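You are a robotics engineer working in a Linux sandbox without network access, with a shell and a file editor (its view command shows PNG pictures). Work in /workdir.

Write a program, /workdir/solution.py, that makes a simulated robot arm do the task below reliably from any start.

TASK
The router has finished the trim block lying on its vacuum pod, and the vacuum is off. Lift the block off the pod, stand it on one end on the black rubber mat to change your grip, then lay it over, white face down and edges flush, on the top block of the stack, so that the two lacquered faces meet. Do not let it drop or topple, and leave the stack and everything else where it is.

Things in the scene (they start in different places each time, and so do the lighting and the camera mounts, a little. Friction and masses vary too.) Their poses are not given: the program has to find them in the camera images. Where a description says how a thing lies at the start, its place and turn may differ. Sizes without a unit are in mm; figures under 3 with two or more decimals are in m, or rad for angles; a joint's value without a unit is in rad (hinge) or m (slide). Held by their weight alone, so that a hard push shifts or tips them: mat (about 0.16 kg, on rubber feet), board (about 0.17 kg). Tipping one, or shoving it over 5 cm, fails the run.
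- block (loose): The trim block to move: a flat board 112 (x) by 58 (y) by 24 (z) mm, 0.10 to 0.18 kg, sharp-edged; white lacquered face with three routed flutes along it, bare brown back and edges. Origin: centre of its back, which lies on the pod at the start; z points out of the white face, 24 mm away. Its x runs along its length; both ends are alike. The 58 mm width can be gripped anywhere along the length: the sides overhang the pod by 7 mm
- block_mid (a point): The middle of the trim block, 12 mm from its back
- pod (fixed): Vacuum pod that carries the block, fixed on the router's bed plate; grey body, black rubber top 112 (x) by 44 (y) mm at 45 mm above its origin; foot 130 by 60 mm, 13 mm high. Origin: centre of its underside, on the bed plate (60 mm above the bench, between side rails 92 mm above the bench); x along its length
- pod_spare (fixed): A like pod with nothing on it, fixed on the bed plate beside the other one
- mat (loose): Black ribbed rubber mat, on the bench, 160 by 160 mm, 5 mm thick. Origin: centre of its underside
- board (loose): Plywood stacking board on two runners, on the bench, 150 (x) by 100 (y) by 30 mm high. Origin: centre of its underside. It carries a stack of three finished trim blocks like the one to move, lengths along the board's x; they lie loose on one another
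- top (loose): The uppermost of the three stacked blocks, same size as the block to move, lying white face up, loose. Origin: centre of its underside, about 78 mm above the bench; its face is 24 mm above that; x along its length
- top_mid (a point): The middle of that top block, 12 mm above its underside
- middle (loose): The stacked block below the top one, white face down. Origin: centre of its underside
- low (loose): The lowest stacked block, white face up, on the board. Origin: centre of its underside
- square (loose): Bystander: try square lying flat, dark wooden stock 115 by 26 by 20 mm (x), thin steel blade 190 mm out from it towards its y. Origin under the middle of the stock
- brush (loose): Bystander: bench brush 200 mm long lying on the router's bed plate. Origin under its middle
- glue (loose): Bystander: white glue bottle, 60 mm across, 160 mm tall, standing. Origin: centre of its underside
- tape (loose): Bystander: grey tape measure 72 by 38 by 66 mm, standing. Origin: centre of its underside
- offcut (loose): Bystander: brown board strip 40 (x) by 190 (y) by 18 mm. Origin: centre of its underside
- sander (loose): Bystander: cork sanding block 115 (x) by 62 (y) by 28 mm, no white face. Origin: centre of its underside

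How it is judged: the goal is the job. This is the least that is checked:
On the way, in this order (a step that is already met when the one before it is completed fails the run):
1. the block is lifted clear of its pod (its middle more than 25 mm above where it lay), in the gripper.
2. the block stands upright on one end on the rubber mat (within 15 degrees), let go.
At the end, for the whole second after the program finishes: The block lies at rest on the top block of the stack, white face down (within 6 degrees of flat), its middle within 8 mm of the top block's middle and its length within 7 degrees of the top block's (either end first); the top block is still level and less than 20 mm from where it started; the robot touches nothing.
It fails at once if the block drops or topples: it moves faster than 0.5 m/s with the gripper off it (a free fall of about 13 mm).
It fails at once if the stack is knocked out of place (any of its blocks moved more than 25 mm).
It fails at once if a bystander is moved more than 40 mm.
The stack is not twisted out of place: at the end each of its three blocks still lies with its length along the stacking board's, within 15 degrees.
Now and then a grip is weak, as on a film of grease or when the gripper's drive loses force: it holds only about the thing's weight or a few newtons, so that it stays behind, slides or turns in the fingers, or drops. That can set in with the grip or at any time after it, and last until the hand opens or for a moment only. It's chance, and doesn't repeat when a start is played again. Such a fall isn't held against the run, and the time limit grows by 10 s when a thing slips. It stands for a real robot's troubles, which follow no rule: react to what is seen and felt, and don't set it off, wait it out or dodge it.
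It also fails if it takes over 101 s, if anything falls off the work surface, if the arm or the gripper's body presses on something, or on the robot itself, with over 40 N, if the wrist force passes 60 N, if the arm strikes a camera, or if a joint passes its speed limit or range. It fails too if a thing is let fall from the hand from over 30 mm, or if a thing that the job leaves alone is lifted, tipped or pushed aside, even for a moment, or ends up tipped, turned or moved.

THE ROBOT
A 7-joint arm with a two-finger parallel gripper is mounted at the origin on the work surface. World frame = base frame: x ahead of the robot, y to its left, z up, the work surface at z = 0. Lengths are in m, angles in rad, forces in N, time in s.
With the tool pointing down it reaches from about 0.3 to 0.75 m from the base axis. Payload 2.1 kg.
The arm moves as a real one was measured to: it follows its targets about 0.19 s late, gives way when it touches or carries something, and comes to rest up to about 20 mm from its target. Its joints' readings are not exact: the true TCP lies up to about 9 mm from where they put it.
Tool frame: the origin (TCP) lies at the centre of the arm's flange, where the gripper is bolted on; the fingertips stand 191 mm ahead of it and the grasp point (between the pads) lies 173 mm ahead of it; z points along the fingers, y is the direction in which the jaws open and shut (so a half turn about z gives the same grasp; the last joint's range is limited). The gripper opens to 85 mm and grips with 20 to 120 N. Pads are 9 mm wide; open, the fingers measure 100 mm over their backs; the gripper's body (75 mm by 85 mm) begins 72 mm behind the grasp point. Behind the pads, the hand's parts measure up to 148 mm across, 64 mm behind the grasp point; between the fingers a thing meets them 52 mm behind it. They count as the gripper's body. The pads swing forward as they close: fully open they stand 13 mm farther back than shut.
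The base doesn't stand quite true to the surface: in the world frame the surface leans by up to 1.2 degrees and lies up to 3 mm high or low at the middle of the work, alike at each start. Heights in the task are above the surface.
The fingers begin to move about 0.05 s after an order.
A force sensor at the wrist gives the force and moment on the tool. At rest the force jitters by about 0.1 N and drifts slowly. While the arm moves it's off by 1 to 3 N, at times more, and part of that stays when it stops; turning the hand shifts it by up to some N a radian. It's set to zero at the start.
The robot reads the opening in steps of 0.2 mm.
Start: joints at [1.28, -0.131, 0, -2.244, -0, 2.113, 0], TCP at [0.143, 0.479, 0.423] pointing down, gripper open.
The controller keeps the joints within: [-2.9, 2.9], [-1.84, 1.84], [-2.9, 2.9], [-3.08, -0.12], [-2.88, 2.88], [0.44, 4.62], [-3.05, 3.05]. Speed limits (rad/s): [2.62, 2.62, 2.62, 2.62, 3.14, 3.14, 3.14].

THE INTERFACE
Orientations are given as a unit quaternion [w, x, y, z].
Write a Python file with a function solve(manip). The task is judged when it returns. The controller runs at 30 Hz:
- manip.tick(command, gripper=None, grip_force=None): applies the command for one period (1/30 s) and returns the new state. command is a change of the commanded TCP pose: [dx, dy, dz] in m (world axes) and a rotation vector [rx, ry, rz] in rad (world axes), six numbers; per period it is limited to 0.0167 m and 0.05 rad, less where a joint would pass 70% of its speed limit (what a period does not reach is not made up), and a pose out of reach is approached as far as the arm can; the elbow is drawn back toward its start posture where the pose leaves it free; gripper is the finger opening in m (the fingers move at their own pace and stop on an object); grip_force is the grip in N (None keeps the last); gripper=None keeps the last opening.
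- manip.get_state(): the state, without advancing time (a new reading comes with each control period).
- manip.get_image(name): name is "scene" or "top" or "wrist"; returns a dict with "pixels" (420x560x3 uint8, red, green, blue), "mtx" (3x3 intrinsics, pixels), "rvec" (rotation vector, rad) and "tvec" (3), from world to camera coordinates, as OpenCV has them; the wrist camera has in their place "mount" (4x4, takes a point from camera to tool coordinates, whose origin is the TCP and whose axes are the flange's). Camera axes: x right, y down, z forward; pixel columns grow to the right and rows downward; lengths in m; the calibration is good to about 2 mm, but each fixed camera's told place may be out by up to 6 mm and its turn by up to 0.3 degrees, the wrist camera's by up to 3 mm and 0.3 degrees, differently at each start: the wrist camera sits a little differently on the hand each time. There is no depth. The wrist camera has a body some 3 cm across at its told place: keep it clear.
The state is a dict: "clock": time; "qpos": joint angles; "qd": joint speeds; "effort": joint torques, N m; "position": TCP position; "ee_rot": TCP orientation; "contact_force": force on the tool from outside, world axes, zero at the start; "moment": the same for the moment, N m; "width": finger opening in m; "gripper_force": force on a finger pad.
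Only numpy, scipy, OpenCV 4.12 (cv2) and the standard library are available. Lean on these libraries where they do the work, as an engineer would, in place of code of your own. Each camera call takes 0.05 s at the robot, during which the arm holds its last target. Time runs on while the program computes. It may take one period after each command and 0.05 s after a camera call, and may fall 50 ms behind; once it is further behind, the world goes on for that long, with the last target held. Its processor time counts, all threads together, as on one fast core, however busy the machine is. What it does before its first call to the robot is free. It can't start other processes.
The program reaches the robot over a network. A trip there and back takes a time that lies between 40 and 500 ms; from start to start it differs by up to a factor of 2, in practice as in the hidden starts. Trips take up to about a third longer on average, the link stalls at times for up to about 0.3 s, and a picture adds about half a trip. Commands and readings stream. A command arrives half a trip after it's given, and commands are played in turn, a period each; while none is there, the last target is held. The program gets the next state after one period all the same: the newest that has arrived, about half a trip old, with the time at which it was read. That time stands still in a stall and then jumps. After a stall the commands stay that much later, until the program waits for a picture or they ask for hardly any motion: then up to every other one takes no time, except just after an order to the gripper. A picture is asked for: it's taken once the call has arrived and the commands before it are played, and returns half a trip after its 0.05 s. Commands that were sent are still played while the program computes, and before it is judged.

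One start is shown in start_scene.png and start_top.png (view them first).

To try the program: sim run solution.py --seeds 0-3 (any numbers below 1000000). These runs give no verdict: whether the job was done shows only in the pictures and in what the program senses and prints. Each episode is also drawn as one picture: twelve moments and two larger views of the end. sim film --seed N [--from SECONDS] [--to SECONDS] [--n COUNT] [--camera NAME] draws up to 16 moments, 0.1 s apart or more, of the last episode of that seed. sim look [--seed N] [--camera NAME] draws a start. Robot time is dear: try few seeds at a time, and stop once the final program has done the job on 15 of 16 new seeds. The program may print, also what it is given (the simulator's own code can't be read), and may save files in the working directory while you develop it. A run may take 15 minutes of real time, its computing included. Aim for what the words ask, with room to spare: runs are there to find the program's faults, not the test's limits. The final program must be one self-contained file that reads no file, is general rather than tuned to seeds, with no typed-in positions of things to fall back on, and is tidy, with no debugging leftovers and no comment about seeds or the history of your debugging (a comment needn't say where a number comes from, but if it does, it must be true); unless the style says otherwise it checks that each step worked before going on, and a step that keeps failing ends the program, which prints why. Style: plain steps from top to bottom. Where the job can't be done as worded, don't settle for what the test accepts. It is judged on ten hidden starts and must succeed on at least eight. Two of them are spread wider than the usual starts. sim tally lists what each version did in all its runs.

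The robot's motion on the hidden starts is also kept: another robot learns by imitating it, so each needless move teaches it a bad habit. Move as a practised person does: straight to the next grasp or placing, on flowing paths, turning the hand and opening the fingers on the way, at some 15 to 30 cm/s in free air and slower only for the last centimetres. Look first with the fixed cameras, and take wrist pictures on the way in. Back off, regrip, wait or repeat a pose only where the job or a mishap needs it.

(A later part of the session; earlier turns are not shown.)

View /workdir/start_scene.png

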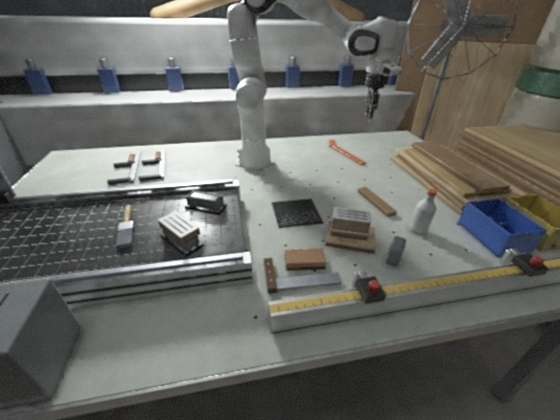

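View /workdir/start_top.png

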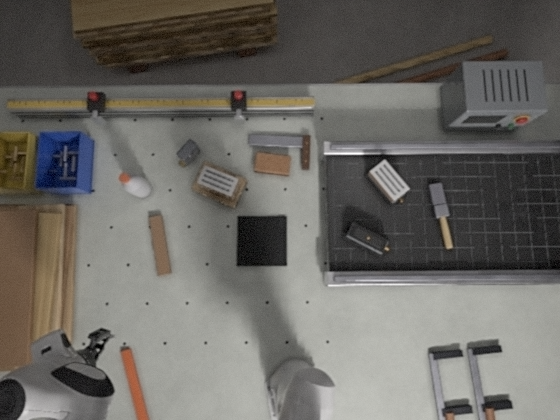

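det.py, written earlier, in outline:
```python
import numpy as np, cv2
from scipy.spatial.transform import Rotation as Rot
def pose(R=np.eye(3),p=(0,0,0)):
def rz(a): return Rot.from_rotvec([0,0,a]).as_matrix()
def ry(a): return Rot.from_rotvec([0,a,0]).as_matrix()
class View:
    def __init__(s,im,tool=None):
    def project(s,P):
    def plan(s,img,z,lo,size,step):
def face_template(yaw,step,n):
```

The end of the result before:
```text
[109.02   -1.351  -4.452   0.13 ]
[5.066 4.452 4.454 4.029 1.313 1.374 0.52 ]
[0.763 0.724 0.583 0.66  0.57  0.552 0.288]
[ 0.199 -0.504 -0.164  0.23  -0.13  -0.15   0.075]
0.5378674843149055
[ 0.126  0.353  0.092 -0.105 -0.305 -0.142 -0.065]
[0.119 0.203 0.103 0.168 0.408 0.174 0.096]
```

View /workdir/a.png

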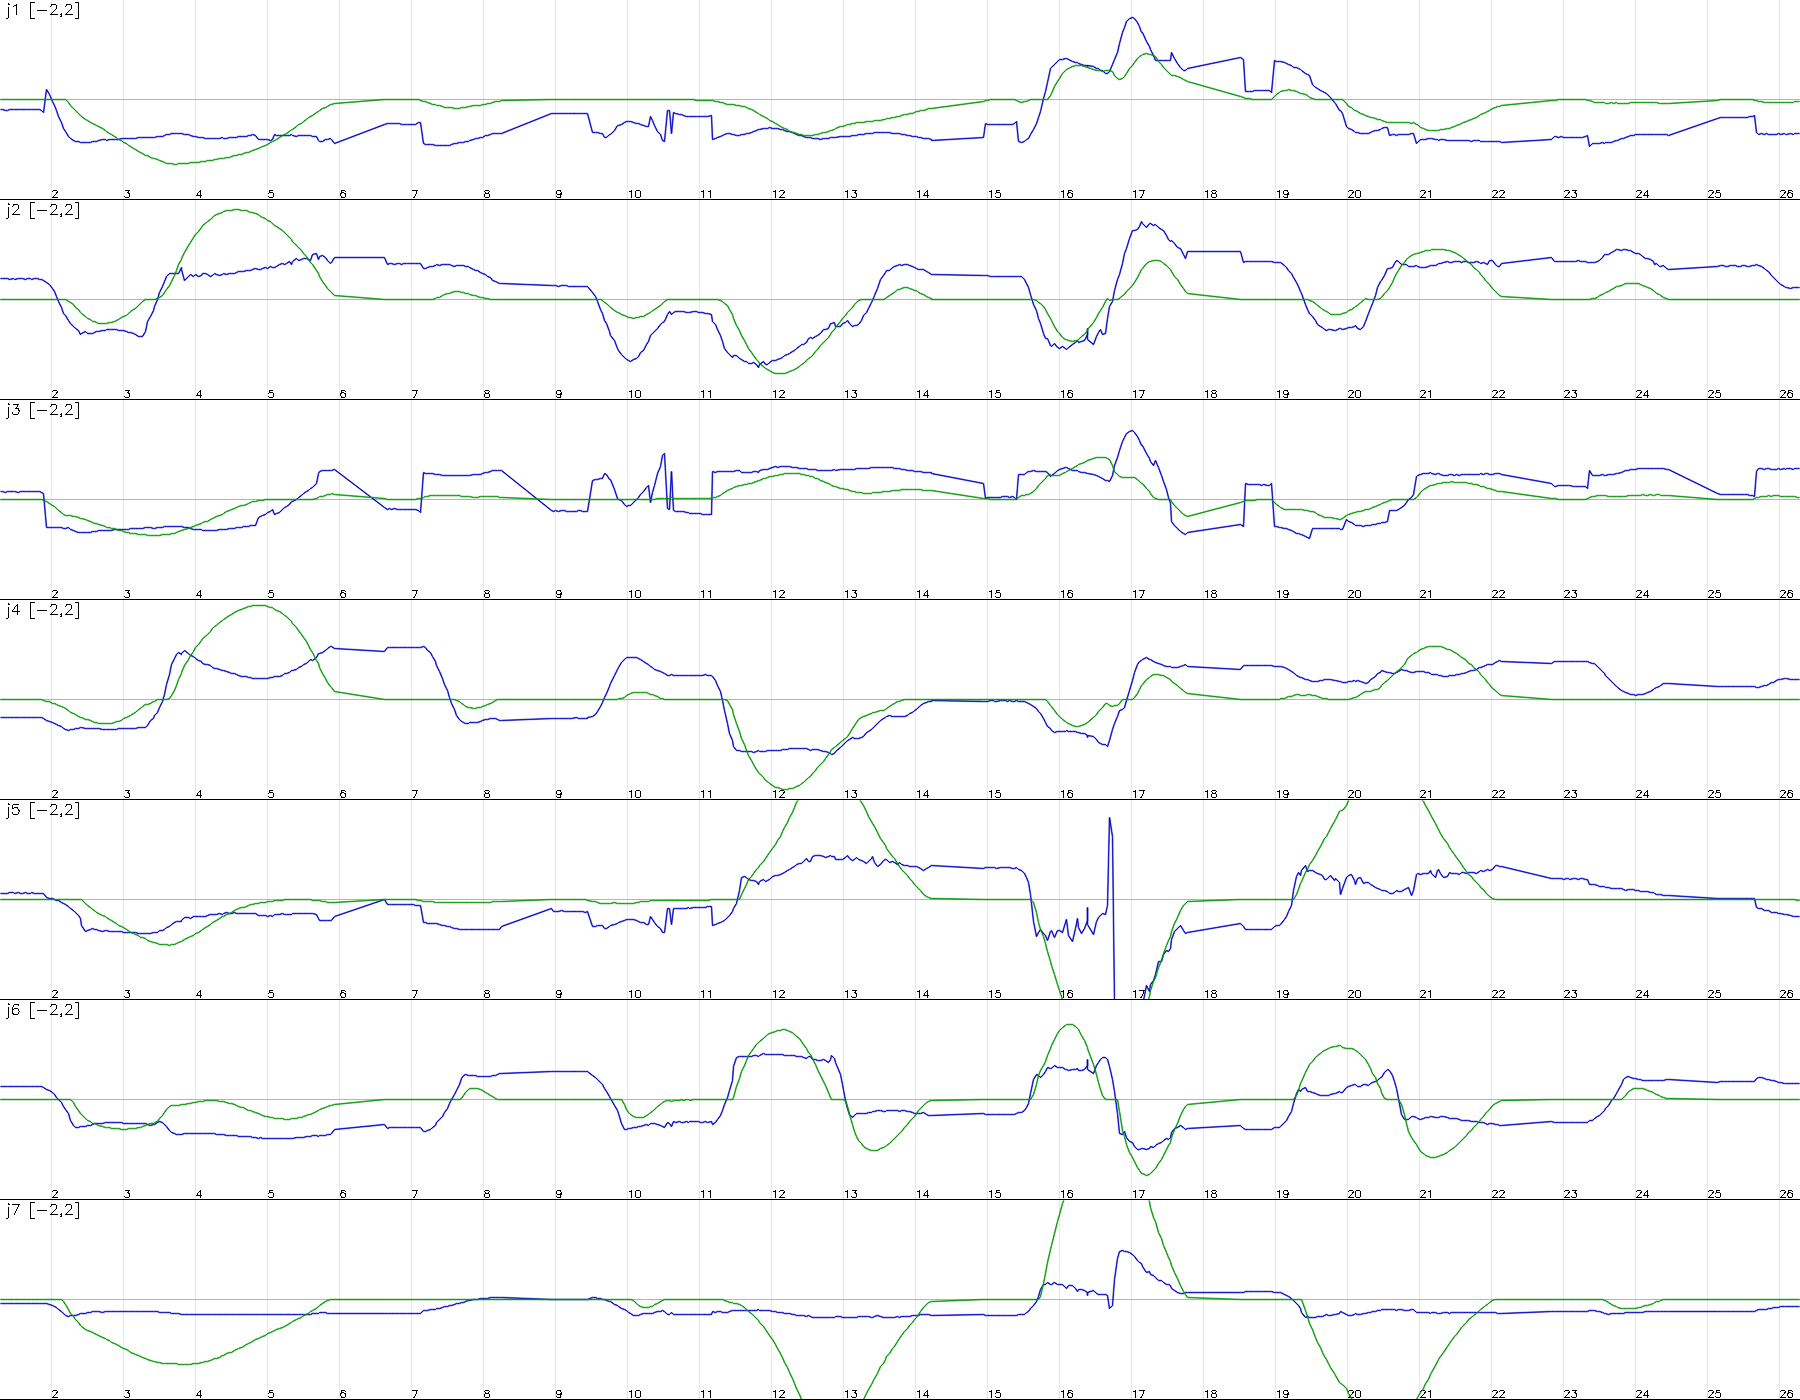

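```bash
cd /workdir; cat > an5.py <<'E'
from det import *
import pickle
log,pics,top,sc=pickle.load(open('data/exp1.pkl','rb'))
im=pics[1][0];K=np.array(im['mtx'])
a=cv2.resize(im['pixels'][110:330,150:330,::-1],None,fx=4,fy=4,interpolation=cv2.INTER_CUBIC)
b=cv2.resize(pics[5][0]['pixels'][20:240,130:310,::-1],None,fx=4,fy=4,interpolation=cv2.INTER_CUBIC)
g=cv2.cvtColor(im['pixels'],cv2.COLOR_RGB2GRAY)
m=(g>140).astype(np.uint8);n,lab=cv2.connectedComponents(m);c=max(cv2.findContours((lab==lab[285,235]).astype(np.uint8),0,1)[0],key=cv2.contourArea)
P=cv2.approxPolyDP(c,5,True)[:,0].astype(np.float32);P=cv2.cornerSubPix(g,P.copy(),(5,5),(-1,-1),(3,50,.01));print(P)
i=np.argmin(P.sum(1));P=np.roll(P,-i,0);print(P)
Hm=cv2.getPerspectiveTransform(P,np.float32([[50,50],[50,50+112*7],[50+58*7,50+112*7],[50+58*7,50]]))
r=cv2.warpPerspective(im['pixels'][:,:,::-1],Hm,(506,880),flags=cv2.INTER_CUBIC)
cv2.imwrite('a.png',np.hstack([a,b,r]))
G=r.mean(2);p=G[300:600].mean(0);print([(round((i-50)/7-29,1),int(p[i])) for i in range(30,480,7)])
p=G[:,246:260].mean(1);print([(round((i-50)/7-56,1),int(p[i])) for i in list(range(29,150,7))+list(range(736,870,7))])
for k in (0,1,4,5,6):
    im,s,_=pics[k];v=View(im,pose(Rot.from_quat(s['ee_rot'],scalar_first=True).as_matrix(),s['position']))
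    print(k,find_faces(v,.129 if k<2 else .102,lo=(.45,-.4) if k<2 else (.45,.08),size=(100,100),k=1))
print(find_faces(View(top),.129,k=2),find_faces(View(top),.102,k=2))
E
python3 an5.py
```

View /workdir/a.png

```text
[[275.60034 128.97614]
 [190.08908 132.83946]
 [180.8748  300.0402 ]
 [292.011   291.82846]]
[[190.08908 132.83946]
 [180.8748  300.0402 ]
 [292.011   291.82846]
 [275.60034 128.97614]]
[(-31.9, 56), (-30.9, 52), (-29.9, 69), (-28.9, 161), (-27.9, 206), (-26.9, 205), (-25.9, 204), (-24.9, 204), (-23.9, 203), (-22.9, 204), (-21.9, 204), (-20.9, 204), (-19.9, 188), (-18.9, 168), (-17.9, 171), (-16.9, 177), (-15.9, 160), (-14.9, 126), (-13.9, 126), (-12.9, 160), (-11.9, 202), (-10.9, 206), (-9.9, 205), (-8.9, 205), (-7.9, 205), (-6.9, 205), (-5.9, 206), (-4.9, 206), (-3.9, 191), (-2.9, 171), (-1.9, 175), (-0.9, 183), (0.1, 158), (1.1, 123), (2.1, 130), (3.1, 178), (4.1, 208), (5.1, 208), (6.1, 207), (7.1, 207), (8.1, 207), (9.1, 207), (10.1, 208), (11.1, 207), (12.1, 189), (13.1, 169), (14.1, 173), (15.1, 181), (16.1, 155), (17.1, 126), (18.1, 134), (19.1, 178), (20.1, 208), (21.1, 208), (22.1, 207), (23.1, 207), (24.1, 207), (25.1, 207), (26.1, 207), (27.1, 210), (28.1, 213), (29.1, 154), (30.1, 73), (31.1, 74), (32.1, 78)]
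[(-59.0, 67), (-58.0, 64), (-57.0, 70), (-56.0, 135), (-55.0, 200), (-54.0, 213), (-53.0, 210), (-52.0, 209), (-51.0, 207), (-50.0, 208), (-49.0, 208), (-48.0, 207), (-47.0, 209), (-46.0, 203), (-45.0, 173), (-44.0, 132), (-43.0, 123), (-42.0, 126), (42.0, 129), (43.0, 127), (44.0, 122), (45.0, 147), (46.0, 200), (47.0, 205), (48.0, 203), (49.0, 205), (50.0, 204), (51.0, 205), (52.0, 205), (53.0, 204), (54.0, 205), (55.0, 206), (56.0, 151), (57.0, 66), (58.0, 54), (59.0, 56), (60.0, 53), (61.0, 53)]
0 [(np.float64(0.6358283162117004), np.float64(0.5940000000000001), np.float64(-0.28600000000000003), np.float64(1.1519173063162575))]
1 [(np.float64(0.6314449906349182), np.float64(0.591), np.float64(-0.28900000000000003), np.float64(1.1519173063162575))]
4 [(np.float64(0.7237889766693115), np.float64(0.5880000000000001), np.float64(0.194), np.float64(1.8849555921538759))]
5 [(np.float64(0.658094048500061), np.float64(0.5880000000000001), np.float64(0.194), np.float64(1.8849555921538759))]
6 [(np.float64(0.685210645198822), np.float64(0.5880000000000001), np.float64(0.191), np.float64(1.8849555921538759))]
[(np.float64(0.6244950294494629), np.float64(0.583), np.float64(0.19599999999999995), np.float64(1.8849555921538759)), (np.float64(0.5473857522010803), np.float64(0.5920000000000001), np.float64(-0.278), np.float64(1.0471975511965976))] [(np.float64(0.6684809923171997), np.float64(0.589), np.float64(0.19899999999999995), np.float64(1.8849555921538759)), (np.float64(0.605976402759552), np.float64(0.595), np.float64(-0.28700000000000003), np.float64(1.0471975511965976))]
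```

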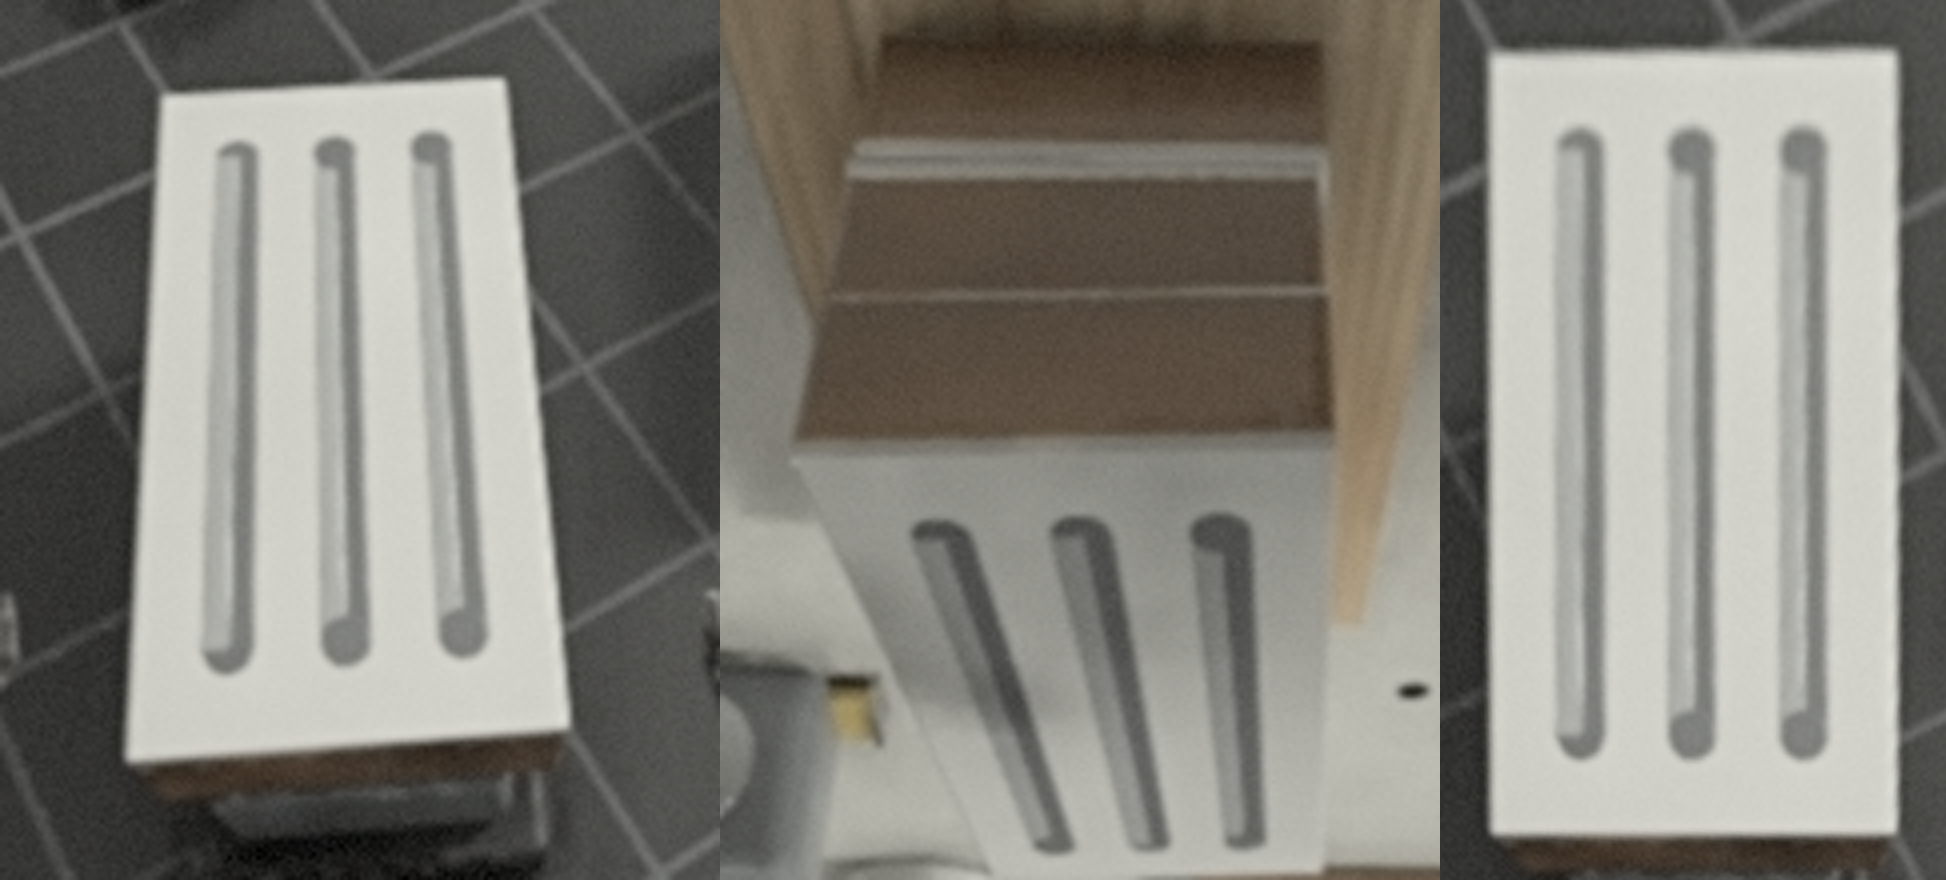

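```bash
cd /workdir; mkdir -p src; cat > src/a_base.py <<'E'
"""Turn a trim block over, by standing it on the mat, and lay it on the stack.

The hand grips the block's width near one end, leaning 45 degrees. A quarter turn stands the
block on its other end, the open hand swings over to the block's back, and a second quarter
turn lays it face down. The fixed cameras give the layout; a wrist picture on the way in to
each grip and each placing gives the last millimetres.

Units are m, rad, N and s. Poses are 4x4 matrices. A block's frame lies at its middle, with x
towards the end that is gripped and z out of the white face. The hand's frame is the tool's,
moved to the point between the pads.
"""
import itertools

import cv2
import numpy as np
from scipy.interpolate import BSpline
from scipy.ndimage import gaussian_filter1d
from scipy.spatial.transform import Rotation

cv2.setNumThreads(1)

# The things
LENGTH, WIDTH, THICK = 0.112, 0.058, 0.024
HALF = np.array([LENGTH, WIDTH, THICK]) / 2
LACQUER = 0.0015
FLUTE_LENGTH, FLUTE_WIDTH, FLUTE_PITCH = 0.090, 0.007, 0.016
BED_TOP, POD_TOP, STACK_TOP, MAT_TOP, GLUE_TOP = 0.060, 0.105, 0.102, 0.005, 0.160
MAT_SIDE = 0.160
WORKSPACE = np.array([[0.22, -0.60], [0.80, 0.60]])


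class Failure(Exception):
    """A step that cannot be done; the message says why."""


# ---------------------------------------------------------------- geometry

def pose(position=(0, 0, 0), yaw=0.0, pitch=0.0, roll=0.0):
    T = np.eye(4)
    T[:3, :3] = Rotation.from_euler("ZYX", [yaw, pitch, roll]).as_matrix()
    T[:3, 3] = position
    return T


def nudges(v):
    """Poses from (..., 6) vectors of shift and rotation vector."""
    v = np.asarray(v, float)
    T = np.zeros(v.shape[:-1] + (4, 4))
    T[..., :3, :3] = Rotation.from_rotvec(v[..., 3:]).as_matrix()
    T[..., :3, 3] = v[..., :3]
    T[..., 3, 3] = 1
    return T


def difference(a, b):
    """Shift and rotation vector, in world axes, that take pose b to pose a."""
    return np.r_[a[:3, 3] - b[:3, 3], Rotation.from_matrix(a[:3, :3] @ b[:3, :3].T).as_rotvec()]


def moved(T, v):
    """Pose T after a shift and a rotation vector in world axes."""
    out = nudges(v)
    out[:3, :3] = out[:3, :3] @ T[:3, :3]
    out[:3, 3] += T[:3, 3]
    return out


def raised(T, height):
    return pose((0, 0, height)) @ T


def apply(T, points):
    """Points (n, 3) carried by one pose or by a batch of poses."""
    return points @ np.swapaxes(T[..., :3, :3], -1, -2) + T[..., None, :3, 3]


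def heading(T):
    """Yaw of a hand or block whose y axis lies level."""
    return np.arctan2(-T[0, 1], T[1, 1])


def wrap(angle):
    return (angle + np.pi) % (2 * np.pi) - np.pi


E
cat > src/b_view.py <<'E'
# ---------------------------------------------------------------- pictures

class View:
    """A picture and the pose of the camera that took it."""

    def __init__(self, image, tool=None):
        self.rgb = image["pixels"].astype(np.float32)
        if tool is None:
            to_camera = nudges(np.r_[np.ravel(image["tvec"]), np.ravel(image["rvec"])])
        else:
            to_camera = np.linalg.inv(tool @ image["mount"])
        self.eye = np.linalg.inv(to_camera)[:3, 3]
        self.matrix = image["mtx"] @ to_camera[:3]
        red, _, blue = cv2.split(self.rgb)
        self.light = np.log(self.rgb.mean(axis=2) + 10)
        self.brown = (red - blue) / (red + blue + 30)

    def project(self, points):
        p = points @ self.matrix[:, :3].T + self.matrix[:, 3]
        return p[..., :2] / np.maximum(p[..., 2:], 1e-3)

    def plan(self, channel, height, step):
        """A channel redrawn as a map of the workspace on a level plane; columns run along x."""
        (x, y), size = WORKSPACE[0], np.ptp(WORKSPACE, axis=0) / step
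        to_world = np.array([[step, 0, x], [0, step, y], [0, 0, height], [0, 0, 1]])
        return cv2.warpPerspective(channel, self.matrix @ to_world, size.astype(int),
                                   flags=cv2.INTER_LINEAR | cv2.WARP_INVERSE_MAP,
                                   borderMode=cv2.BORDER_REPLICATE)


def patch(shape, yaw, step, reach):
    """A map kernel that shows shape(x, y), turned by yaw."""
    n = 2 * int(reach / step) + 1
    x, y = np.meshgrid(*[(np.arange(3 * n) - (3 * n - 1) / 2) * step / 3] * 2)
    fine = shape(x * np.cos(yaw) + y * np.sin(yaw), y * np.cos(yaw) - x * np.sin(yaw))
    return cv2.resize(fine.astype(np.float32), (n, n), interpolation=cv2.INTER_AREA)


def peaks(scores, yaws, step, count):
    """The best (score, xy, yaw), some 6 cm apart, in a pile of score maps, one per yaw."""
    best, found = np.max(scores, axis=0), []
    for _ in range(count):
        _, score, _, (col, row) = cv2.minMaxLoc(best)
        yaw = yaws[np.argmax([s[row, col] for s in scores])]
        found.append((score, WORKSPACE[0] + step * np.array([col, row]), yaw))
        cv2.circle(best, (col, row), int(0.06 / step), -9.0, -1)
    return found


def find_fluted_faces(view, height, count):
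    """Level white faces, by correlation with the pattern of their flutes."""
    def field(x, y):
        return (abs(x) < FLUTE_LENGTH / 2 + 0.007) & (abs(y) < 1.5 * FLUTE_PITCH)

    def flutes(x, y):
        across = abs((y + FLUTE_PITCH / 2) % FLUTE_PITCH - FLUTE_PITCH / 2)
        return field(x, y) & (abs(x) < FLUTE_LENGTH / 2) & (across < FLUTE_WIDTH / 2)

    step, yaws, scores = 0.003, np.radians(np.arange(0, 180, 5)), []
    light = view.plan(view.light, height, step)
    detail = np.clip(light - cv2.GaussianBlur(light, (0, 0), 2), -0.15, 0.15)
    for yaw in yaws:
        area, dark = patch(field, yaw, step, 0.06), patch(flutes, yaw, step, 0.06)
        kernel = area * dark.sum() / area.sum() - dark
        energy = cv2.filter2D(detail ** 2 + 0.001, -1, area)
        scores.append(cv2.filter2D(detail, -1, kernel / np.linalg.norm(kernel)) / np.sqrt(energy))
    return peaks(scores, yaws, step, count)


def find_blocks(top):
    """The block on its pod, which has the dark bed around it, and the stack's top block."""
    found = {}
    for score, xy, yaw in find_fluted_faces(top, (POD_TOP + THICK + STACK_TOP) / 2, 2):
        face = pose((*xy, (POD_TOP + THICK + STACK_TOP) / 2), yaw)
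        turn = np.linspace(0, 2 * np.pi, 40)
        ring = apply(face, 0.08 * np.c_[np.cos(turn), np.sin(turn), 0 * turn])
        lands = apply(face, np.array([[x, y * FLUTE_PITCH, 0] for x in (-0.03, 0, 0.03)
                                      for y in (-0.5, 0.5)]))
        around, on = (np.median(sample(top.light, top.project(p))) for p in (ring, lands))
        if score > 0.45:
            found[around - on] = face
    if len(found) < 2:
        raise Failure("the top camera does not show two fluted white faces")
    blocks = []
    for key, height in zip(sorted(found), (POD_TOP + THICK, STACK_TOP)):
        ray = found[key][:3, 3] - top.eye
        face = top.eye + ray * (height - top.eye[2]) / ray[2]
        blocks.append(pose(face - (0, 0, THICK / 2), heading(found[key])))
    return blocks


def find_mat(top):
    """The middle of the evenly dark square."""
    step, yaws, scores = 0.005, np.radians(np.arange(0, 90, 10)), []
    light = top.plan(np.log(top.rgb.max(axis=2) + 10), MAT_TOP, step)
    for yaw in yaws:
        inner, edge, outer = (patch(lambda x, y: np.maximum(abs(x), abs(y)) < MAT_SIDE / 2 + grow,
                                    yaw, step, 0.135) for grow in (-0.005, 0.003, 0.014))
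        mean = cv2.filter2D(light, -1, inner / inner.sum())
        spread = np.sqrt(abs(cv2.filter2D(light ** 2, -1, inner / inner.sum()) - mean ** 2))
        scores.append(cv2.filter2D(light, -1, (outer - edge) / (outer - edge).sum()) - mean - spread)
    score, xy, _ = peaks(scores, yaws, step, 1)[0]
    if score < 0.2:
        raise Failure("the top camera does not show the mat")
    return np.r_[xy, MAT_TOP]


def find_glue(top, scene):
    """Places where both cameras see orange at the height of the glue bottle's cap."""
    step, maps = 0.004, []
    for view in (top, scene):
        red, green, blue = cv2.split(view.rgb)
        orange = (red > 1.5 * green) & (red > 2 * blue) & (red > 60)
        seen = view.plan(orange.astype(np.uint8), GLUE_TOP - 0.008, step)
        maps.append(cv2.dilate(seen, np.ones((5, 5), np.uint8)))
    _, _, stats, middles = cv2.connectedComponentsWithStats(maps[0] & maps[1])
    return [WORKSPACE[0] + step * m for m, s in zip(middles[1:], stats[1:]) if s[-1] > 15]


def sample(channel, pixels):
    """A channel's values at (..., 2) pixel coordinates."""
    grid = pixels.astype(np.float32).reshape(-1, pixels.shape[-2], 2)
    values = cv2.remap(channel, grid, None, cv2.INTER_LINEAR, borderMode=cv2.BORDER_REPLICATE)
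    return values.reshape(pixels.shape[:-1] + channel.shape[2:])


E
cat > t1.py <<'E'
exec(open('src/a_base.py').read()+open('src/b_view.py').read())
import pickle,glob,time
np.set_printoptions(precision=3,suppress=True,linewidth=200)
_p=peaks
def peaks(s,y,st,c):
    o=_p(s,y,st,c+1);print([round(a[0],2) for a in o],end=' ');return o[:c]
for f in sorted(glob.glob('data/s0*')):
    d=pickle.load(open(f,'rb'));t=time.process_time();top,sc=View(d['top']),View(d['scene'])
    b,s=find_blocks(top);m=find_mat(top);g=find_glue(top,sc)
    print(b[:2,3],round(np.degrees(heading(b))),s[:2,3],round(np.degrees(heading(s))),m[:2],g,round(time.process_time()-t,2))
E
python3 t1.py
```

```text
[0.83, 0.82, 0.47] [0.95, 0.25] [ 0.592 -0.278] 65 [0.592 0.194] 105 [ 0.51  -0.005] [array([0.608, 0.508])] 0.49
[0.85, 0.82, 0.57] [1.01, 0.36] [ 0.521 -0.326] 50 [0.531 0.112] 140 [0.465 0.31 ] [] 0.39
[0.82, 0.79, 0.53] [1.14, 0.26] [ 0.45 -0.23] 60 [0.579 0.075] 110 [0.5  0.27] [array([0.656, 0.45 ])] 0.46
[0.86, 0.8, 0.52] [1.04, 0.18] [ 0.394 -0.225] 65 [0.467 0.279] 100 [0.515 0.09 ] [array([0.658, 0.496])] 0.45
[0.82, 0.81, 0.55] [1.08, 0.21] [ 0.515 -0.219] 45 [0.54  0.367] 125 [0.585 0.055] [] 0.46
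[0.89, 0.86, 0.61] [1.16, 0.26] [ 0.411 -0.228] 35 [0.452 0.103] 95 [0.415 0.33 ] [] 0.45
[0.86, 0.83, 0.6] [0.72, 0.2] [ 0.45  -0.266] 50 [0.552 0.385] 130 [ 0.495 -0.025] [] 0.45
[0.86, 0.81, 0.49] [1.12, 0.23] [ 0.613 -0.296] 75 [0.476 0.285] 80 [0.54  0.015] [] 0.45
[0.89, 0.85, 0.58] [1.11, 0.19] [ 0.578 -0.216] 65 [0.522 0.221] 100 [0.58  0.045] [] 0.45
[0.9, 0.86, 0.55] [0.99, 0.25] [ 0.444 -0.204] 75 [0.598 0.388] 120 [0.595 0.05 ] [array([0.704, 0.438])] 0.45
[0.84, 0.78, 0.52] [0.85, 0.35] [ 0.563 -0.237] 70 [0.543 0.309] 110 [ 0.46  -0.045] [array([0.646, 0.436])] 0.46
[0.87, 0.87, 0.55] [1.09, 0.21] [ 0.429 -0.166] 40 [0.434 0.224] 115 [0.53  0.045] [array([0.666, 0.477])] 0.48
[0.86, 0.85, 0.53] [1.1, 0.29] [ 0.592 -0.189] 40 [0.585 0.297] 65 [0.505 0.05 ] [] 0.46
[0.89, 0.77, 0.6] [0.87, 0.28] [ 0.622 -0.139] 35 [0.531 0.358] 130 [0.545 0.08 ] [] 0.46
[0.89, 0.86, 0.54] [1.22, 0.39] [ 0.447 -0.257] 65 [ 0.531 -0.001] 115 [0.615 0.35 ] [] 0.45
[0.91, 0.88, 0.58] [0.77, 0.28] [ 0.406 -0.287] 50 [0.57  0.367] 120 [0.475 0.055] [] 0.46
```

```bash
cd /workdir; cat > t2.py <<'E'
exec(open('src/a_base.py').read()+open('src/b_view.py').read())
import pickle,glob,time
o=[]
for f in sorted(glob.glob('data/s0*')):
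    d=pickle.load(open(f,'rb'));r=[]
    for n in ('top','scene'):
        v=View(d[n]);p=v.plan(v.rgb,.152,.002)[450:600,150:290];r.append(p)
        q=(p[...,0]-p[...,1])/(p[...,0]+p[...,1]+20);q=cv2.blur(q,(5,5));i=np.unravel_index(q.argmax(),q.shape);print(n,i[1]*.002+.52,round(i[0]*.002+.3,3),p[i].round(),end=' | ')
    print();o.append(np.vstack(r))
cv2.imwrite('a.png',cv2.resize(np.vstack([np.hstack(o[:8]),np.hstack(o[8:])])[:,:,::-1],None,fx=1.5,fy=1.5))
E
python3 t2.py
```

View /workdir/a.png

```text
top 0.61 0.51 [151.  94.  64.] | scene 0.602 0.512 [100.  66.  47.] | 
top 0.614 0.474 [180. 113.  79.] | scene 0.634 0.45 [103.  70.  56.] | 
top 0.654 0.454 [129.  81.  55.] | scene 0.656 0.448 [99. 65. 47.] | 
top 0.656 0.496 [132.  81.  56.] | scene 0.666 0.488 [117.  75.  52.] | 
top 0.632 0.45 [142.  84.  60.] | scene 0.636 0.452 [94. 61. 48.] | 
top 0.604 0.434 [172. 103.  72.] | scene 0.614 0.424 [99. 63. 49.] | 
top 0.684 0.43 [144.  93.  66.] | scene 0.698 0.426 [108.  72.  53.] | 
top 0.64 0.452 [136.  86.  60.] | scene 0.646 0.456 [115.  86.  70.] | 
top 0.67 0.468 [142.  89.  60.] | scene 0.6880000000000001 0.458 [114.  83.  64.] | 
top 0.706 0.448 [162. 100.  69.] | scene 0.704 0.44 [107.  70.  52.] | 
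top 0.64 0.432 [135.  85.  65.] | scene 0.648 0.432 [105.  72.  56.] | 
top 0.66 0.478 [129.  77.  55.] | scene 0.674 0.466 [102.  64.  47.] | 
top 0.676 0.474 [184. 116.  78.] | scene 0.698 0.45 [106.  79.  65.] | 
top 0.634 0.52 [165. 107.  77.] | scene 0.642 0.504 [100.  66.  48.] | 
top 0.642 0.51 [163.  98.  67.] | scene 0.65 0.498 [118.  83.  67.] | 
top 0.646 0.474 [173. 108.  83.] | scene 0.662 0.456 [88. 54. 42.] | 
[ WARN:0@0.800] global loadsave.cpp:1063 imwrite_ Unsupported depth image for selected encoder is fallbacked to CV_8U.
```

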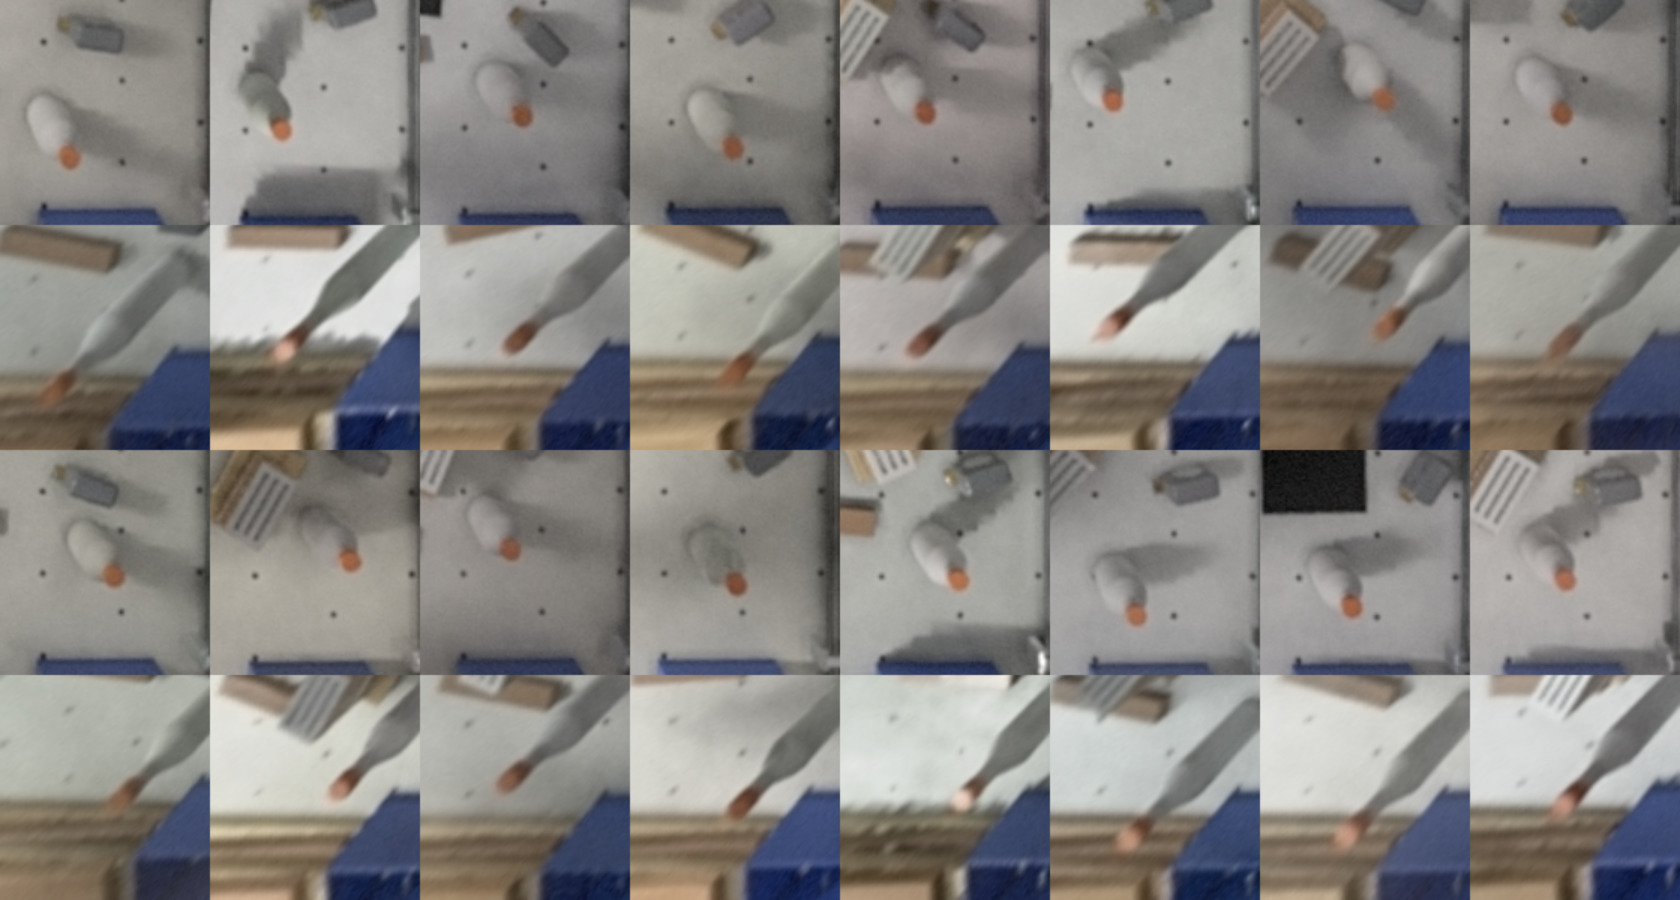

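```bash
cd /workdir; python3 - <<'E'
s=open('src/b_view.py').read()
a=s.index('def find_glue');b=s.index('def sample')
s=s[:a]+'''def find_glue(top):
    """Where the glue bottle stands: under the small orange disc that is its cap."""
    step = 0.003
    red, green, blue = cv2.split(top.plan(top.rgb, GLUE_TOP, step) + 10)
    orange = np.minimum((red - green) / (red + green), (green - blue) / (green + blue))
    disc = cv2.GaussianBlur(orange, (0, 0), 2) - cv2.GaussianBlur(orange, (0, 0), 7)
    score, xy, _ = peaks([disc], [0], step, 1)[0]
    if score < 0.05:
        raise Failure("the top camera does not show the glue bottle")
    return xy


'''+s[b:]
s=s.replace('score > 0.45','score > 0.62')
open('src/b_view.py','w').write(s)
E
sed -i 's/find_glue(top,sc)/find_glue(top)/; s/round(a\[0\],2)/round(a[0],3)/' t1.py; python3 t1.py
cat > src/c_fit.py <<'E'
# ---------------------------------------------------------------- a block's pose from its edges

def block_edges():
    """Points on the block's edges: place, direction, the faces on both sides, and kind."""
    rows = []

    def line(a, b, count, faces, kind, inward):
        a, b = np.array(a), np.array(b)
        for f in (np.arange(count) + 0.5) / count:
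            rows.append((a + f * (b - a), (b - a) / np.linalg.norm(b - a), faces, kind, inward))

    unit = np.eye(3)
    for along, (i, j) in enumerate([(1, 2), (0, 2), (0, 1)]):
        for si, sj in itertools.product((-1, 1), repeat=2):
            ni, nj, half = si * unit[i], sj * unit[j], HALF * unit[along]
            middle, count = HALF * (ni + nj), (12, 10, 4)[along]
            line(middle - half, middle + half, count, (ni, nj), OUTLINE, -ni - nj)
            if nj[2] > 0:
                middle = middle - LACQUER * nj
                line(middle - half, middle + half, count, (ni, ni), LACQUER_LINE, -nj)
    for y, side in itertools.product((-FLUTE_PITCH, 0, FLUTE_PITCH), (-1, 1)):
        x, edge, up = FLUTE_LENGTH / 2, y + side * FLUTE_WIDTH / 2, (unit[2], unit[2])
        line((0.004 - x, edge, HALF[2]), (x - 0.004, edge, HALF[2]), 5, up, FLUTE, -side * unit[1])
        line((side * x, y - 0.001, HALF[2]), (side * x, y + 0.001, HALF[2]), 2, up, FLUTE,
             -side * unit[0])
    return [np.array(column) for column in zip(*rows)]


OUTLINE, LACQUER_LINE, FLUTE = range(3)
EDGE_POINT, EDGE_ALONG, EDGE_FACES, EDGE_KIND, EDGE_INWARD = block_edges()


E

```

```text
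[0.828, 0.824, 0.473] [0.949, 0.254] [0.092, 0.048] [ 0.592 -0.278] 65 [0.592 0.194] 105 [ 0.51  -0.005] [0.61  0.507] 0.44
[0.854, 0.821, 0.569] [1.013, 0.36] [0.09, 0.04] [ 0.521 -0.326] 50 [0.531 0.112] 140 [0.465 0.31 ] [0.613 0.468] 0.41
[0.823, 0.787, 0.527] [1.137, 0.256] [0.096, 0.051] [ 0.45 -0.23] 60 [0.579 0.075] 110 [0.5  0.27] [0.652 0.45 ] 0.4
[0.861, 0.798, 0.522] [1.036, 0.176] [0.086, 0.044] [ 0.394 -0.225] 65 [0.467 0.279] 100 [0.515 0.09 ] [0.652 0.492] 0.4
[0.816, 0.812, 0.553] [1.078, 0.206] [0.084, 0.05] [ 0.515 -0.219] 45 [0.54  0.367] 125 [0.585 0.055] [0.631 0.447] 0.45
[0.895, 0.86, 0.615] [1.159, 0.264] [0.09, 0.055] [ 0.411 -0.228] 35 [0.452 0.103] 95 [0.415 0.33 ] [0.601 0.432] 0.37
[0.855, 0.83, 0.601] [0.723, 0.202] [0.087, 0.043] [ 0.45  -0.266] 50 [0.552 0.385] 130 [ 0.495 -0.025] [0.682 0.429] 0.39
[0.86, 0.809, 0.489] [1.118, 0.231] [0.089, 0.053] [ 0.613 -0.296] 75 [0.476 0.285] 80 [0.54  0.015] [0.64  0.447] 0.38
[0.885, 0.852, 0.584] [1.114, 0.189] [0.094, 0.055] [ 0.578 -0.216] 65 [0.522 0.221] 100 [0.58  0.045] [0.67  0.465] 0.38
[0.897, 0.858, 0.548] [0.986, 0.253] [0.091, 0.05] [ 0.444 -0.204] 75 [0.598 0.388] 120 [0.595 0.05 ] [0.703 0.444] 0.38
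[0.841, 0.781, 0.515] [0.847, 0.352] [0.063, 0.048] [ 0.563 -0.237] 70 [0.543 0.309] 110 [ 0.46  -0.045] [0.637 0.429] 0.39
[0.873, 0.872, 0.549] [1.094, 0.209] [0.082, 0.044] [ 0.429 -0.166] 40 [0.434 0.224] 115 [0.53  0.045] [0.658 0.474] 0.39
[0.863, 0.853, 0.526] [1.096, 0.29] [0.104, 0.048] [ 0.592 -0.189] 40 [0.585 0.297] 65 [0.505 0.05 ] [0.676 0.471] 0.39
[0.893, 0.767, 0.605] [0.87, 0.284] [0.083, 0.043] [ 0.622 -0.139] 35 [0.531 0.358] 130 [0.545 0.08 ] [0.631 0.516] 0.4
[0.887, 0.86, 0.54] [1.22, 0.388] [0.096, 0.049] [ 0.447 -0.257] 65 [ 0.531 -0.001] 115 [0.615 0.35 ] [0.64  0.504] 0.38
[0.912, 0.876, 0.578] [0.768, 0.275] [0.064, 0.038] [ 0.406 -0.287] 50 [0.57  0.367] 120 [0.475 0.055] [0.643 0.468] 0.39
```

```bash
cd /workdir; python3 - <<'E'
s=open('src/b_view.py').read()
s=s.replace('''    disc = cv2.GaussianBlur(orange, (0, 0), 2) - cv2.GaussianBlur(orange, (0, 0), 7)
    score, xy, _ = peaks([disc], [0], step, 1)[0]
    if score < 0.05:''','''    orange = cv2.GaussianBlur(orange, (0, 0), 1.5)
    ring = patch(lambda x, y: abs(np.hypot(x, y) - 0.024) < 0.003, 0, step, 0.03) > 0.5
    score, xy, _ = peaks([orange - cv2.dilate(orange, ring.astype(np.uint8))], [0], step, 1)[0]
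    if score < 0.04:''')
open('src/b_view.py','w').write(s)
E
python3 t1.py | cut -c1-60
cat > src/d_arm.py <<'E'
# ---------------------------------------------------------------- the arm

PERIOD = 1 / 30
HAND_IN_TOOL = pose((0, 0, 0.168))  # the grasp point with the fingers at the block's width
TOOL_IN_HAND = np.linalg.inv(HAND_IN_TOOL)
FLIP = pose(roll=np.pi)
OPEN = 0.085
ARM_LAG = 0.22
FAST, TURN_RATE, ACCELERATION = 0.28, 1.05, 0.55
LEVER = np.array([1, 1, 1, 0.1, 0.1, 0.1])  # weighs a turn as the shift it gives 10 cm away


def hand_pose(way):
    """The hand's pose at a waypoint (x, y, z, yaw, lean, roll); at zero angles it points down."""
    return pose(way[:3], *way[3:]) @ FLIP


def waypoint(hand, near_yaw):
    """The waypoint of a hand pose, with its yaw within half a turn of near_yaw."""
    yaw, lean, roll = Rotation.from_matrix((hand @ FLIP)[:3, :3]).as_euler("ZYX")
    return np.r_[hand[:3, 3], near_yaw + wrap(yaw - near_yaw), lean, roll]


def backed_off(way, distance):
    return np.r_[way[:3] - distance * hand_pose(way)[:3, 2], way[3:]]


def lifted(way, height):
    return way + (0, 0, height, 0, 0, 0)


def curve(ways):
    """Closely spaced waypoints on a curve that rounds the corners between ways."""
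    degree = min(2, len(ways) - 1)
    knots = np.r_[[0] * degree, np.linspace(0, 1, len(ways) - degree + 1), [1] * degree]
    return BSpline(knots, np.array(ways), degree)(np.linspace(0, 1, 200))


def timed(path, speed, end_speed, end_zone):
    """One waypoint per period along a path: speed up, cruise, and slow down for the last stretch."""
    steps = np.diff(path, axis=0)
    lengths = np.maximum(np.linalg.norm(steps[:, :3], axis=1),
                         np.linalg.norm(steps[:, 3:], axis=1) * FAST / TURN_RATE) + 1e-9
    gone = np.cumsum(lengths) - lengths / 2
    left = lengths.sum() - gone
    speeds = np.min([np.full_like(gone, speed), np.sqrt(2 * ACCELERATION * np.minimum(gone, left)),
                     np.sqrt(end_speed ** 2 + 2 * ACCELERATION * np.maximum(left - end_zone, 0))], axis=0)
    times = np.r_[0, np.cumsum(lengths / speeds)]
    ticks = np.arange(-2, times[-1] / PERIOD + 4) * PERIOD
    ways = np.transpose([np.interp(ticks, times, column) for column in path.T])
    return np.vstack([gaussian_filter1d(ways, 1.5, axis=0, mode="nearest")[1:-1], path[-1]])


class Arm:
    """Moves the hand along waypoints, and trims the commands for the arm's friction and sag."""

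    def __init__(self, manip):
        self.manip, self.state = manip, manip.get_state()
        self.sent = self.hand() @ TOOL_IN_HAND
        self.way = waypoint(self.hand(), self.state["qpos"][0])
        self.trim = np.zeros(6)
        self.past = []
        self.trips = []

    def hand(self):
        tool = pose(self.state["position"])
        tool[:3, :3] = Rotation.from_quat(self.state["ee_rot"], scalar_first=True).as_matrix()
        return tool @ HAND_IN_TOOL

    def look(self, camera):
        """Take a picture. The time it takes also tells how long a network trip is."""
        before = self.state["clock"]
        image = self.manip.get_image(camera)
        self.state = self.manip.get_state()
        self.trips.append((self.state["clock"] - before - 0.05) / (1.5 if before else 1.0))
        self.past = self.past[-1:]
        return View(image, self.hand() @ TOOL_IN_HAND if camera == "wrist" else None)

    def delay(self):
        """Periods from a command until its effect is read back."""
        return round((min(np.median(self.trips), 0.7) + ARM_LAG) / PERIOD)

    def tick(self, way, opening=None, force=None, trim=True):
        """Command one period; with trim, learn from how the arm followed the earlier ones."""
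        self.way, clock = way, self.state["clock"]
        command = difference(moved(hand_pose(way), self.trim) @ TOOL_IN_HAND, self.sent)
        command /= max(1, np.linalg.norm(command[:3]) / 0.016, np.linalg.norm(command[3:]) / 0.048)
        self.sent = moved(self.sent, command)
        self.state = self.manip.tick(command, opening, force)
        self.past = self.past[-self.delay() - 3:] + [(hand_pose(way), self.trim)]
        if trim and self.state["clock"] > clock:
            earlier, (meant, trimmed), later = (self.past[min(i, len(self.past) - 1)] for i in (0, 3, 6))
            speed = np.linalg.norm(difference(later[0], earlier[0]) * LEVER) / (6 * PERIOD)
            needed = trimmed + difference(meant, self.hand())
            self.trim = self.trim + 4 * PERIOD / (1 + (speed / 0.04) ** 2) * (needed - self.trim)
            self.trim = np.clip(self.trim, -TRIM_LIMIT, TRIM_LIMIT)

    def wait(self, seconds, **options):
        for _ in range(round(seconds / PERIOD)):
            self.tick(self.way, **options)

    def move(self, ways, speed=FAST, end_speed=0.06, end_zone=0.005, **options):
        for way in timed(curve([self.way, *ways]), speed, end_speed, end_zone):
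            self.tick(way, **options)

    def miss(self):
        """How far the hand is from its waypoint."""
        return np.linalg.norm(difference(hand_pose(self.way), self.hand()) * LEVER)

    def settle(self, tolerance, seconds):
        for _ in range(round(seconds / PERIOD)):
            if self.miss() < tolerance:
                return
            self.tick(self.way)


TRIM_LIMIT = np.array([0.025, 0.025, 0.025, 0.08, 0.08, 0.08])


E
cat > src/z_blind.py <<'E'
def touch_down(arm,depth):
    start=arm.way.copy();f=[]
    for i in range(int(depth/0.015*30)):
        arm.tick(lifted(arm.way,-0.015/30),trim=False);f.append(arm.state['contact_force'][2])
        if i>12 and np.mean(f[-2:])-np.median(f[:10])>3: break
    print('touch',i,np.round(f,1),start[2],arm.way[2],arm.hand()[2,3])
def wristface(v,T):
    global WORKSPACE
    W0=WORKSPACE;WORKSPACE=np.array([T[:2,3]-.1,T[:2,3]+.1])
    s,xy,yaw=find_fluted_faces(v,T[2,3]+THICK/2,1)[0];WORKSPACE=W0
    print('face',s,xy-T[:2,3],yaw-heading(T))
    return pose((*xy,T[2,3]),yaw)
def solve(manip):
    arm=Arm(manip);top=arm.look('top')
    block,stack=find_blocks(top);mat=find_mat(top)
    G1=pose((.024,0,.002),pitch=np.radians(45))@FLIP
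    G2=pose((.024,0,-.007),pitch=np.radians(135))@FLIP
    w=backed_off(waypoint(block@G1,1),.055);mid=(arm.way+w)/2;mid[2]=.28
    arm.move([mid,w]);arm.wait(.25)
    block=wristface(arm.look('wrist'),block)
    w=waypoint(block@G1,1);arm.move([w],end_speed=.04,end_zone=.025);arm.settle(.003,1.2)
    arm.wait(.8,opening=0,force=80,trim=False)
    st=pose(mat+(0,0,LENGTH/2),1.57,-np.pi/2);w2=waypoint(st@G1,1)
    arm.move([lifted(w,.11),lifted(w2,.14),lifted(w2,.025)]);arm.wait(.25);arm.look('wrist')
    arm.move([lifted(w2,.008)],speed=.05);touch_down(arm,.035)
    arm.move([lifted(arm.way,.005)],trim=False)
    arm.wait(.6,opening=OPEN,trim=False)
    st=arm.hand()@np.linalg.inv(G1);w3=waypoint(st@G2,1);mid=(arm.way+w3)/2
    arm.move([backed_off(arm.way,.04),lifted(mid,.075),backed_off(w3,.055)]);arm.wait(.25);arm.look('wrist')
    arm.move([w3],end_speed=.04,end_zone=.025);arm.settle(.003,1.2)
    arm.wait(.8,opening=0,force=80,trim=False)
    w4=waypoint(raised(stack,THICK)@pose(pitch=np.pi)@G2,1)
    arm.move([lifted(w3,.12),lifted(w4,.1),lifted(w4,.03)]);arm.wait(.25)
    stack=wristface(arm.look('wrist'),stack)
    w4=waypoint(raised(stack,THICK)@pose(pitch=np.pi)@G2,1)
    arm.move([lifted(w4,.02),lifted(w4,.008)],speed=.03);arm.settle(.002,2);touch_down(arm,.03)
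    arm.move([lifted(arm.way,.005)],trim=False);arm.look('wrist')
    arm.wait(.6,opening=OPEN,trim=False)
    arm.move([backed_off(arm.way,.07)]);arm.wait(.25);arm.look('wrist')
E
cat > src/rec.py <<'E'


import pickle as _pk, traceback as _tb
_solve = solve
class _Rec:
    def __init__(s,m): s.m=m;s.ev=[];s.tag=None
    def get_state(s):
        x=s.m.get_state();s.ev.append(('state',x));return x
    def get_image(s,n):
        x=s.m.get_image(n);s.ev.append(('image',n,x))
        if s.tag is None: s.tag=int(abs(np.ravel(x['tvec'])[0])*1e6)
        return x
    def tick(s,c,g=None,f=None):
        x=s.m.tick(c,g,f);s.ev.append(('tick',np.array(c),g,f,x,_A[0].way.copy(),_A[0].trim.copy()));return x
_A=[];_init=Arm.__init__
def _i(self,m): _A[:]=[self];_init(self,m)
Arm.__init__=_i
def solve(manip):
    np.set_printoptions(precision=4,suppress=True,linewidth=200)
    r=_Rec(manip)
    try: _solve(r)
    except Exception: print(_tb.format_exc())
    print('TAG',r.tag)
    _pk.dump(r.ev,open(f'data/run_{r.tag}.pkl','wb'))
E
cat src/a_base.py src/b_view.py src/d_arm.py src/z_blind.py src/rec.py > dev.py; sim run dev.py --seeds 0,3
```

```text
[0.828, 0.824, 0.473] [0.949, 0.254] [0.111, 0.041] [ 0.592 
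[0.854, 0.821, 0.569] [1.013, 0.36] [0.105, 0.039] [ 0.521 -
[0.823, 0.787, 0.527] [1.137, 0.256] [0.124, 0.046] [ 0.45 -
[0.861, 0.798, 0.522] [1.036, 0.176] [0.103, 0.037] [ 0.394 
[0.816, 0.812, 0.553] [1.078, 0.206] [0.101, 0.044] [ 0.515 
[0.895, 0.86, 0.615] [1.159, 0.264] [0.108, 0.043] [ 0.411 -
[0.855, 0.83, 0.601] [0.723, 0.202] [0.106, 0.033] [ 0.45  -
[0.86, 0.809, 0.489] [1.118, 0.231] [0.112, 0.044] [ 0.613 -
[0.885, 0.852, 0.584] [1.114, 0.189] [0.107, 0.034] [ 0.578 
[0.897, 0.858, 0.548] [0.986, 0.253] [0.112, 0.039] [ 0.444 
[0.841, 0.781, 0.515] [0.847, 0.352] [0.079, 0.045] [ 0.563 
[0.873, 0.872, 0.549] [1.094, 0.209] [0.098, 0.04] [ 0.429 -
[0.863, 0.853, 0.526] [1.096, 0.29] [0.124, 0.052] [ 0.592 -
[0.893, 0.767, 0.605] [0.87, 0.284] [0.101, 0.037] [ 0.622 -
[0.887, 0.86, 0.54] [1.22, 0.388] [0.123, 0.045] [ 0.447 -0.
[0.912, 0.876, 0.578] [0.768, 0.275] [0.081, 0.037] [ 0.406 
seed 0: ran (38.65 s, 0.34 s of it while the program computed)
  peaks (forces smoothed over 0.04 s; joint_speed as a share of its limit): {'wrist_N': 6.85, 'joint_speed': 0.53}
  printed:
    face 0.7666804790496826 [ 0.002 -0.01 ] 0.0
    touch 42 [4.  4.1 3.8 4.2 4.6 4.  4.  3.8 4.4 3.6 4.2 3.8 3.5 3.7 3.8 3.9 3.4 3.1 3.3 3.9 3.7 3.8 3.9 4.  3.9 3.9 3.7 3.7 3.7 4.  4.  4.  4.1 4.2 7.6 5.7 4.8 6.1 6.8 6.4 6.7 7.1 7.5] 0.093 0.07149999999999998 0.08614618544004198
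    face 0.38989585638046265 [ 0.086 -0.1  ] -0.2617993877991496
    touch 59 [3.8 3.9 4.  3.9 3.8 3.8 3.7 3.8 3.9 3.8 3.9 3.9 3.5 3.7 3.9 3.8 3.9 4.  3.8 3.9 4.  3.9 3.7 3.9 3.7 3.8 4.1 4.1 4.1 4.4 3.8 4.1 4.2 4.2 4.  4.1 4.  4.2 4.6 4.1 4.  3.7 3.8 3.8 3.9 4.2 3.9 4.1 4.4
     3.7 4.2 4.2 3.7 4.1 4.1 4.2 4.3 4.  4.4 4. ] 0.1290000000000001 0.09900000000000006 0.11327672297953852
    TAG 31281
seed 3: ran (32.77 s, 0.36 s of it while the program computed)
  peaks (forces smoothed over 0.04 s; joint_speed as a share of its limit): {'wrist_N': 8.87, 'joint_speed': 0.53}
  printed:
    face 0.7907475829124451 [ 0.008 -0.001] 0.0
    touch 41 [-1.1 -0.5 -0.5 -0.6 -1.2 -1.  -1.2 -1.3 -0.7 -1.  -0.8 -0.9 -0.7 -0.7 -1.1 -1.  -0.9 -1.  -0.9 -1.  -0.9 -0.8 -1.2 -0.9 -0.9 -0.8 -1.  -0.9 -1.  -1.  -1.1 -1.1 -0.9  0.   1.2 -0.   0.1  1.3  1.5
      1.4  1.7  2.3] 0.093 0.07199999999999998 0.08742793087599456
    face 0.33373746275901794 [0.062 0.008] -0.34906585039886595
    touch 33 [-1.  -0.9 -1.  -1.  -1.  -1.2 -1.1 -1.2 -0.8 -1.1 -1.2 -1.2 -1.  -1.4 -1.3 -1.2 -1.2 -0.8 -0.8 -0.8 -0.9  1.7 -0.2  0.2  0.5  0.7  1.2  1.1  1.2  1.7  1.8  1.9  2.1  2.4] 0.1290000000000001 0.11200000000000007 0.1264811453110638
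    TAG 42271
seed 0 drawn, picture: /workdir/pics/film_21_0.png
seed 3 drawn, picture: /workdir/pics/film_21_3.png
2 run
```

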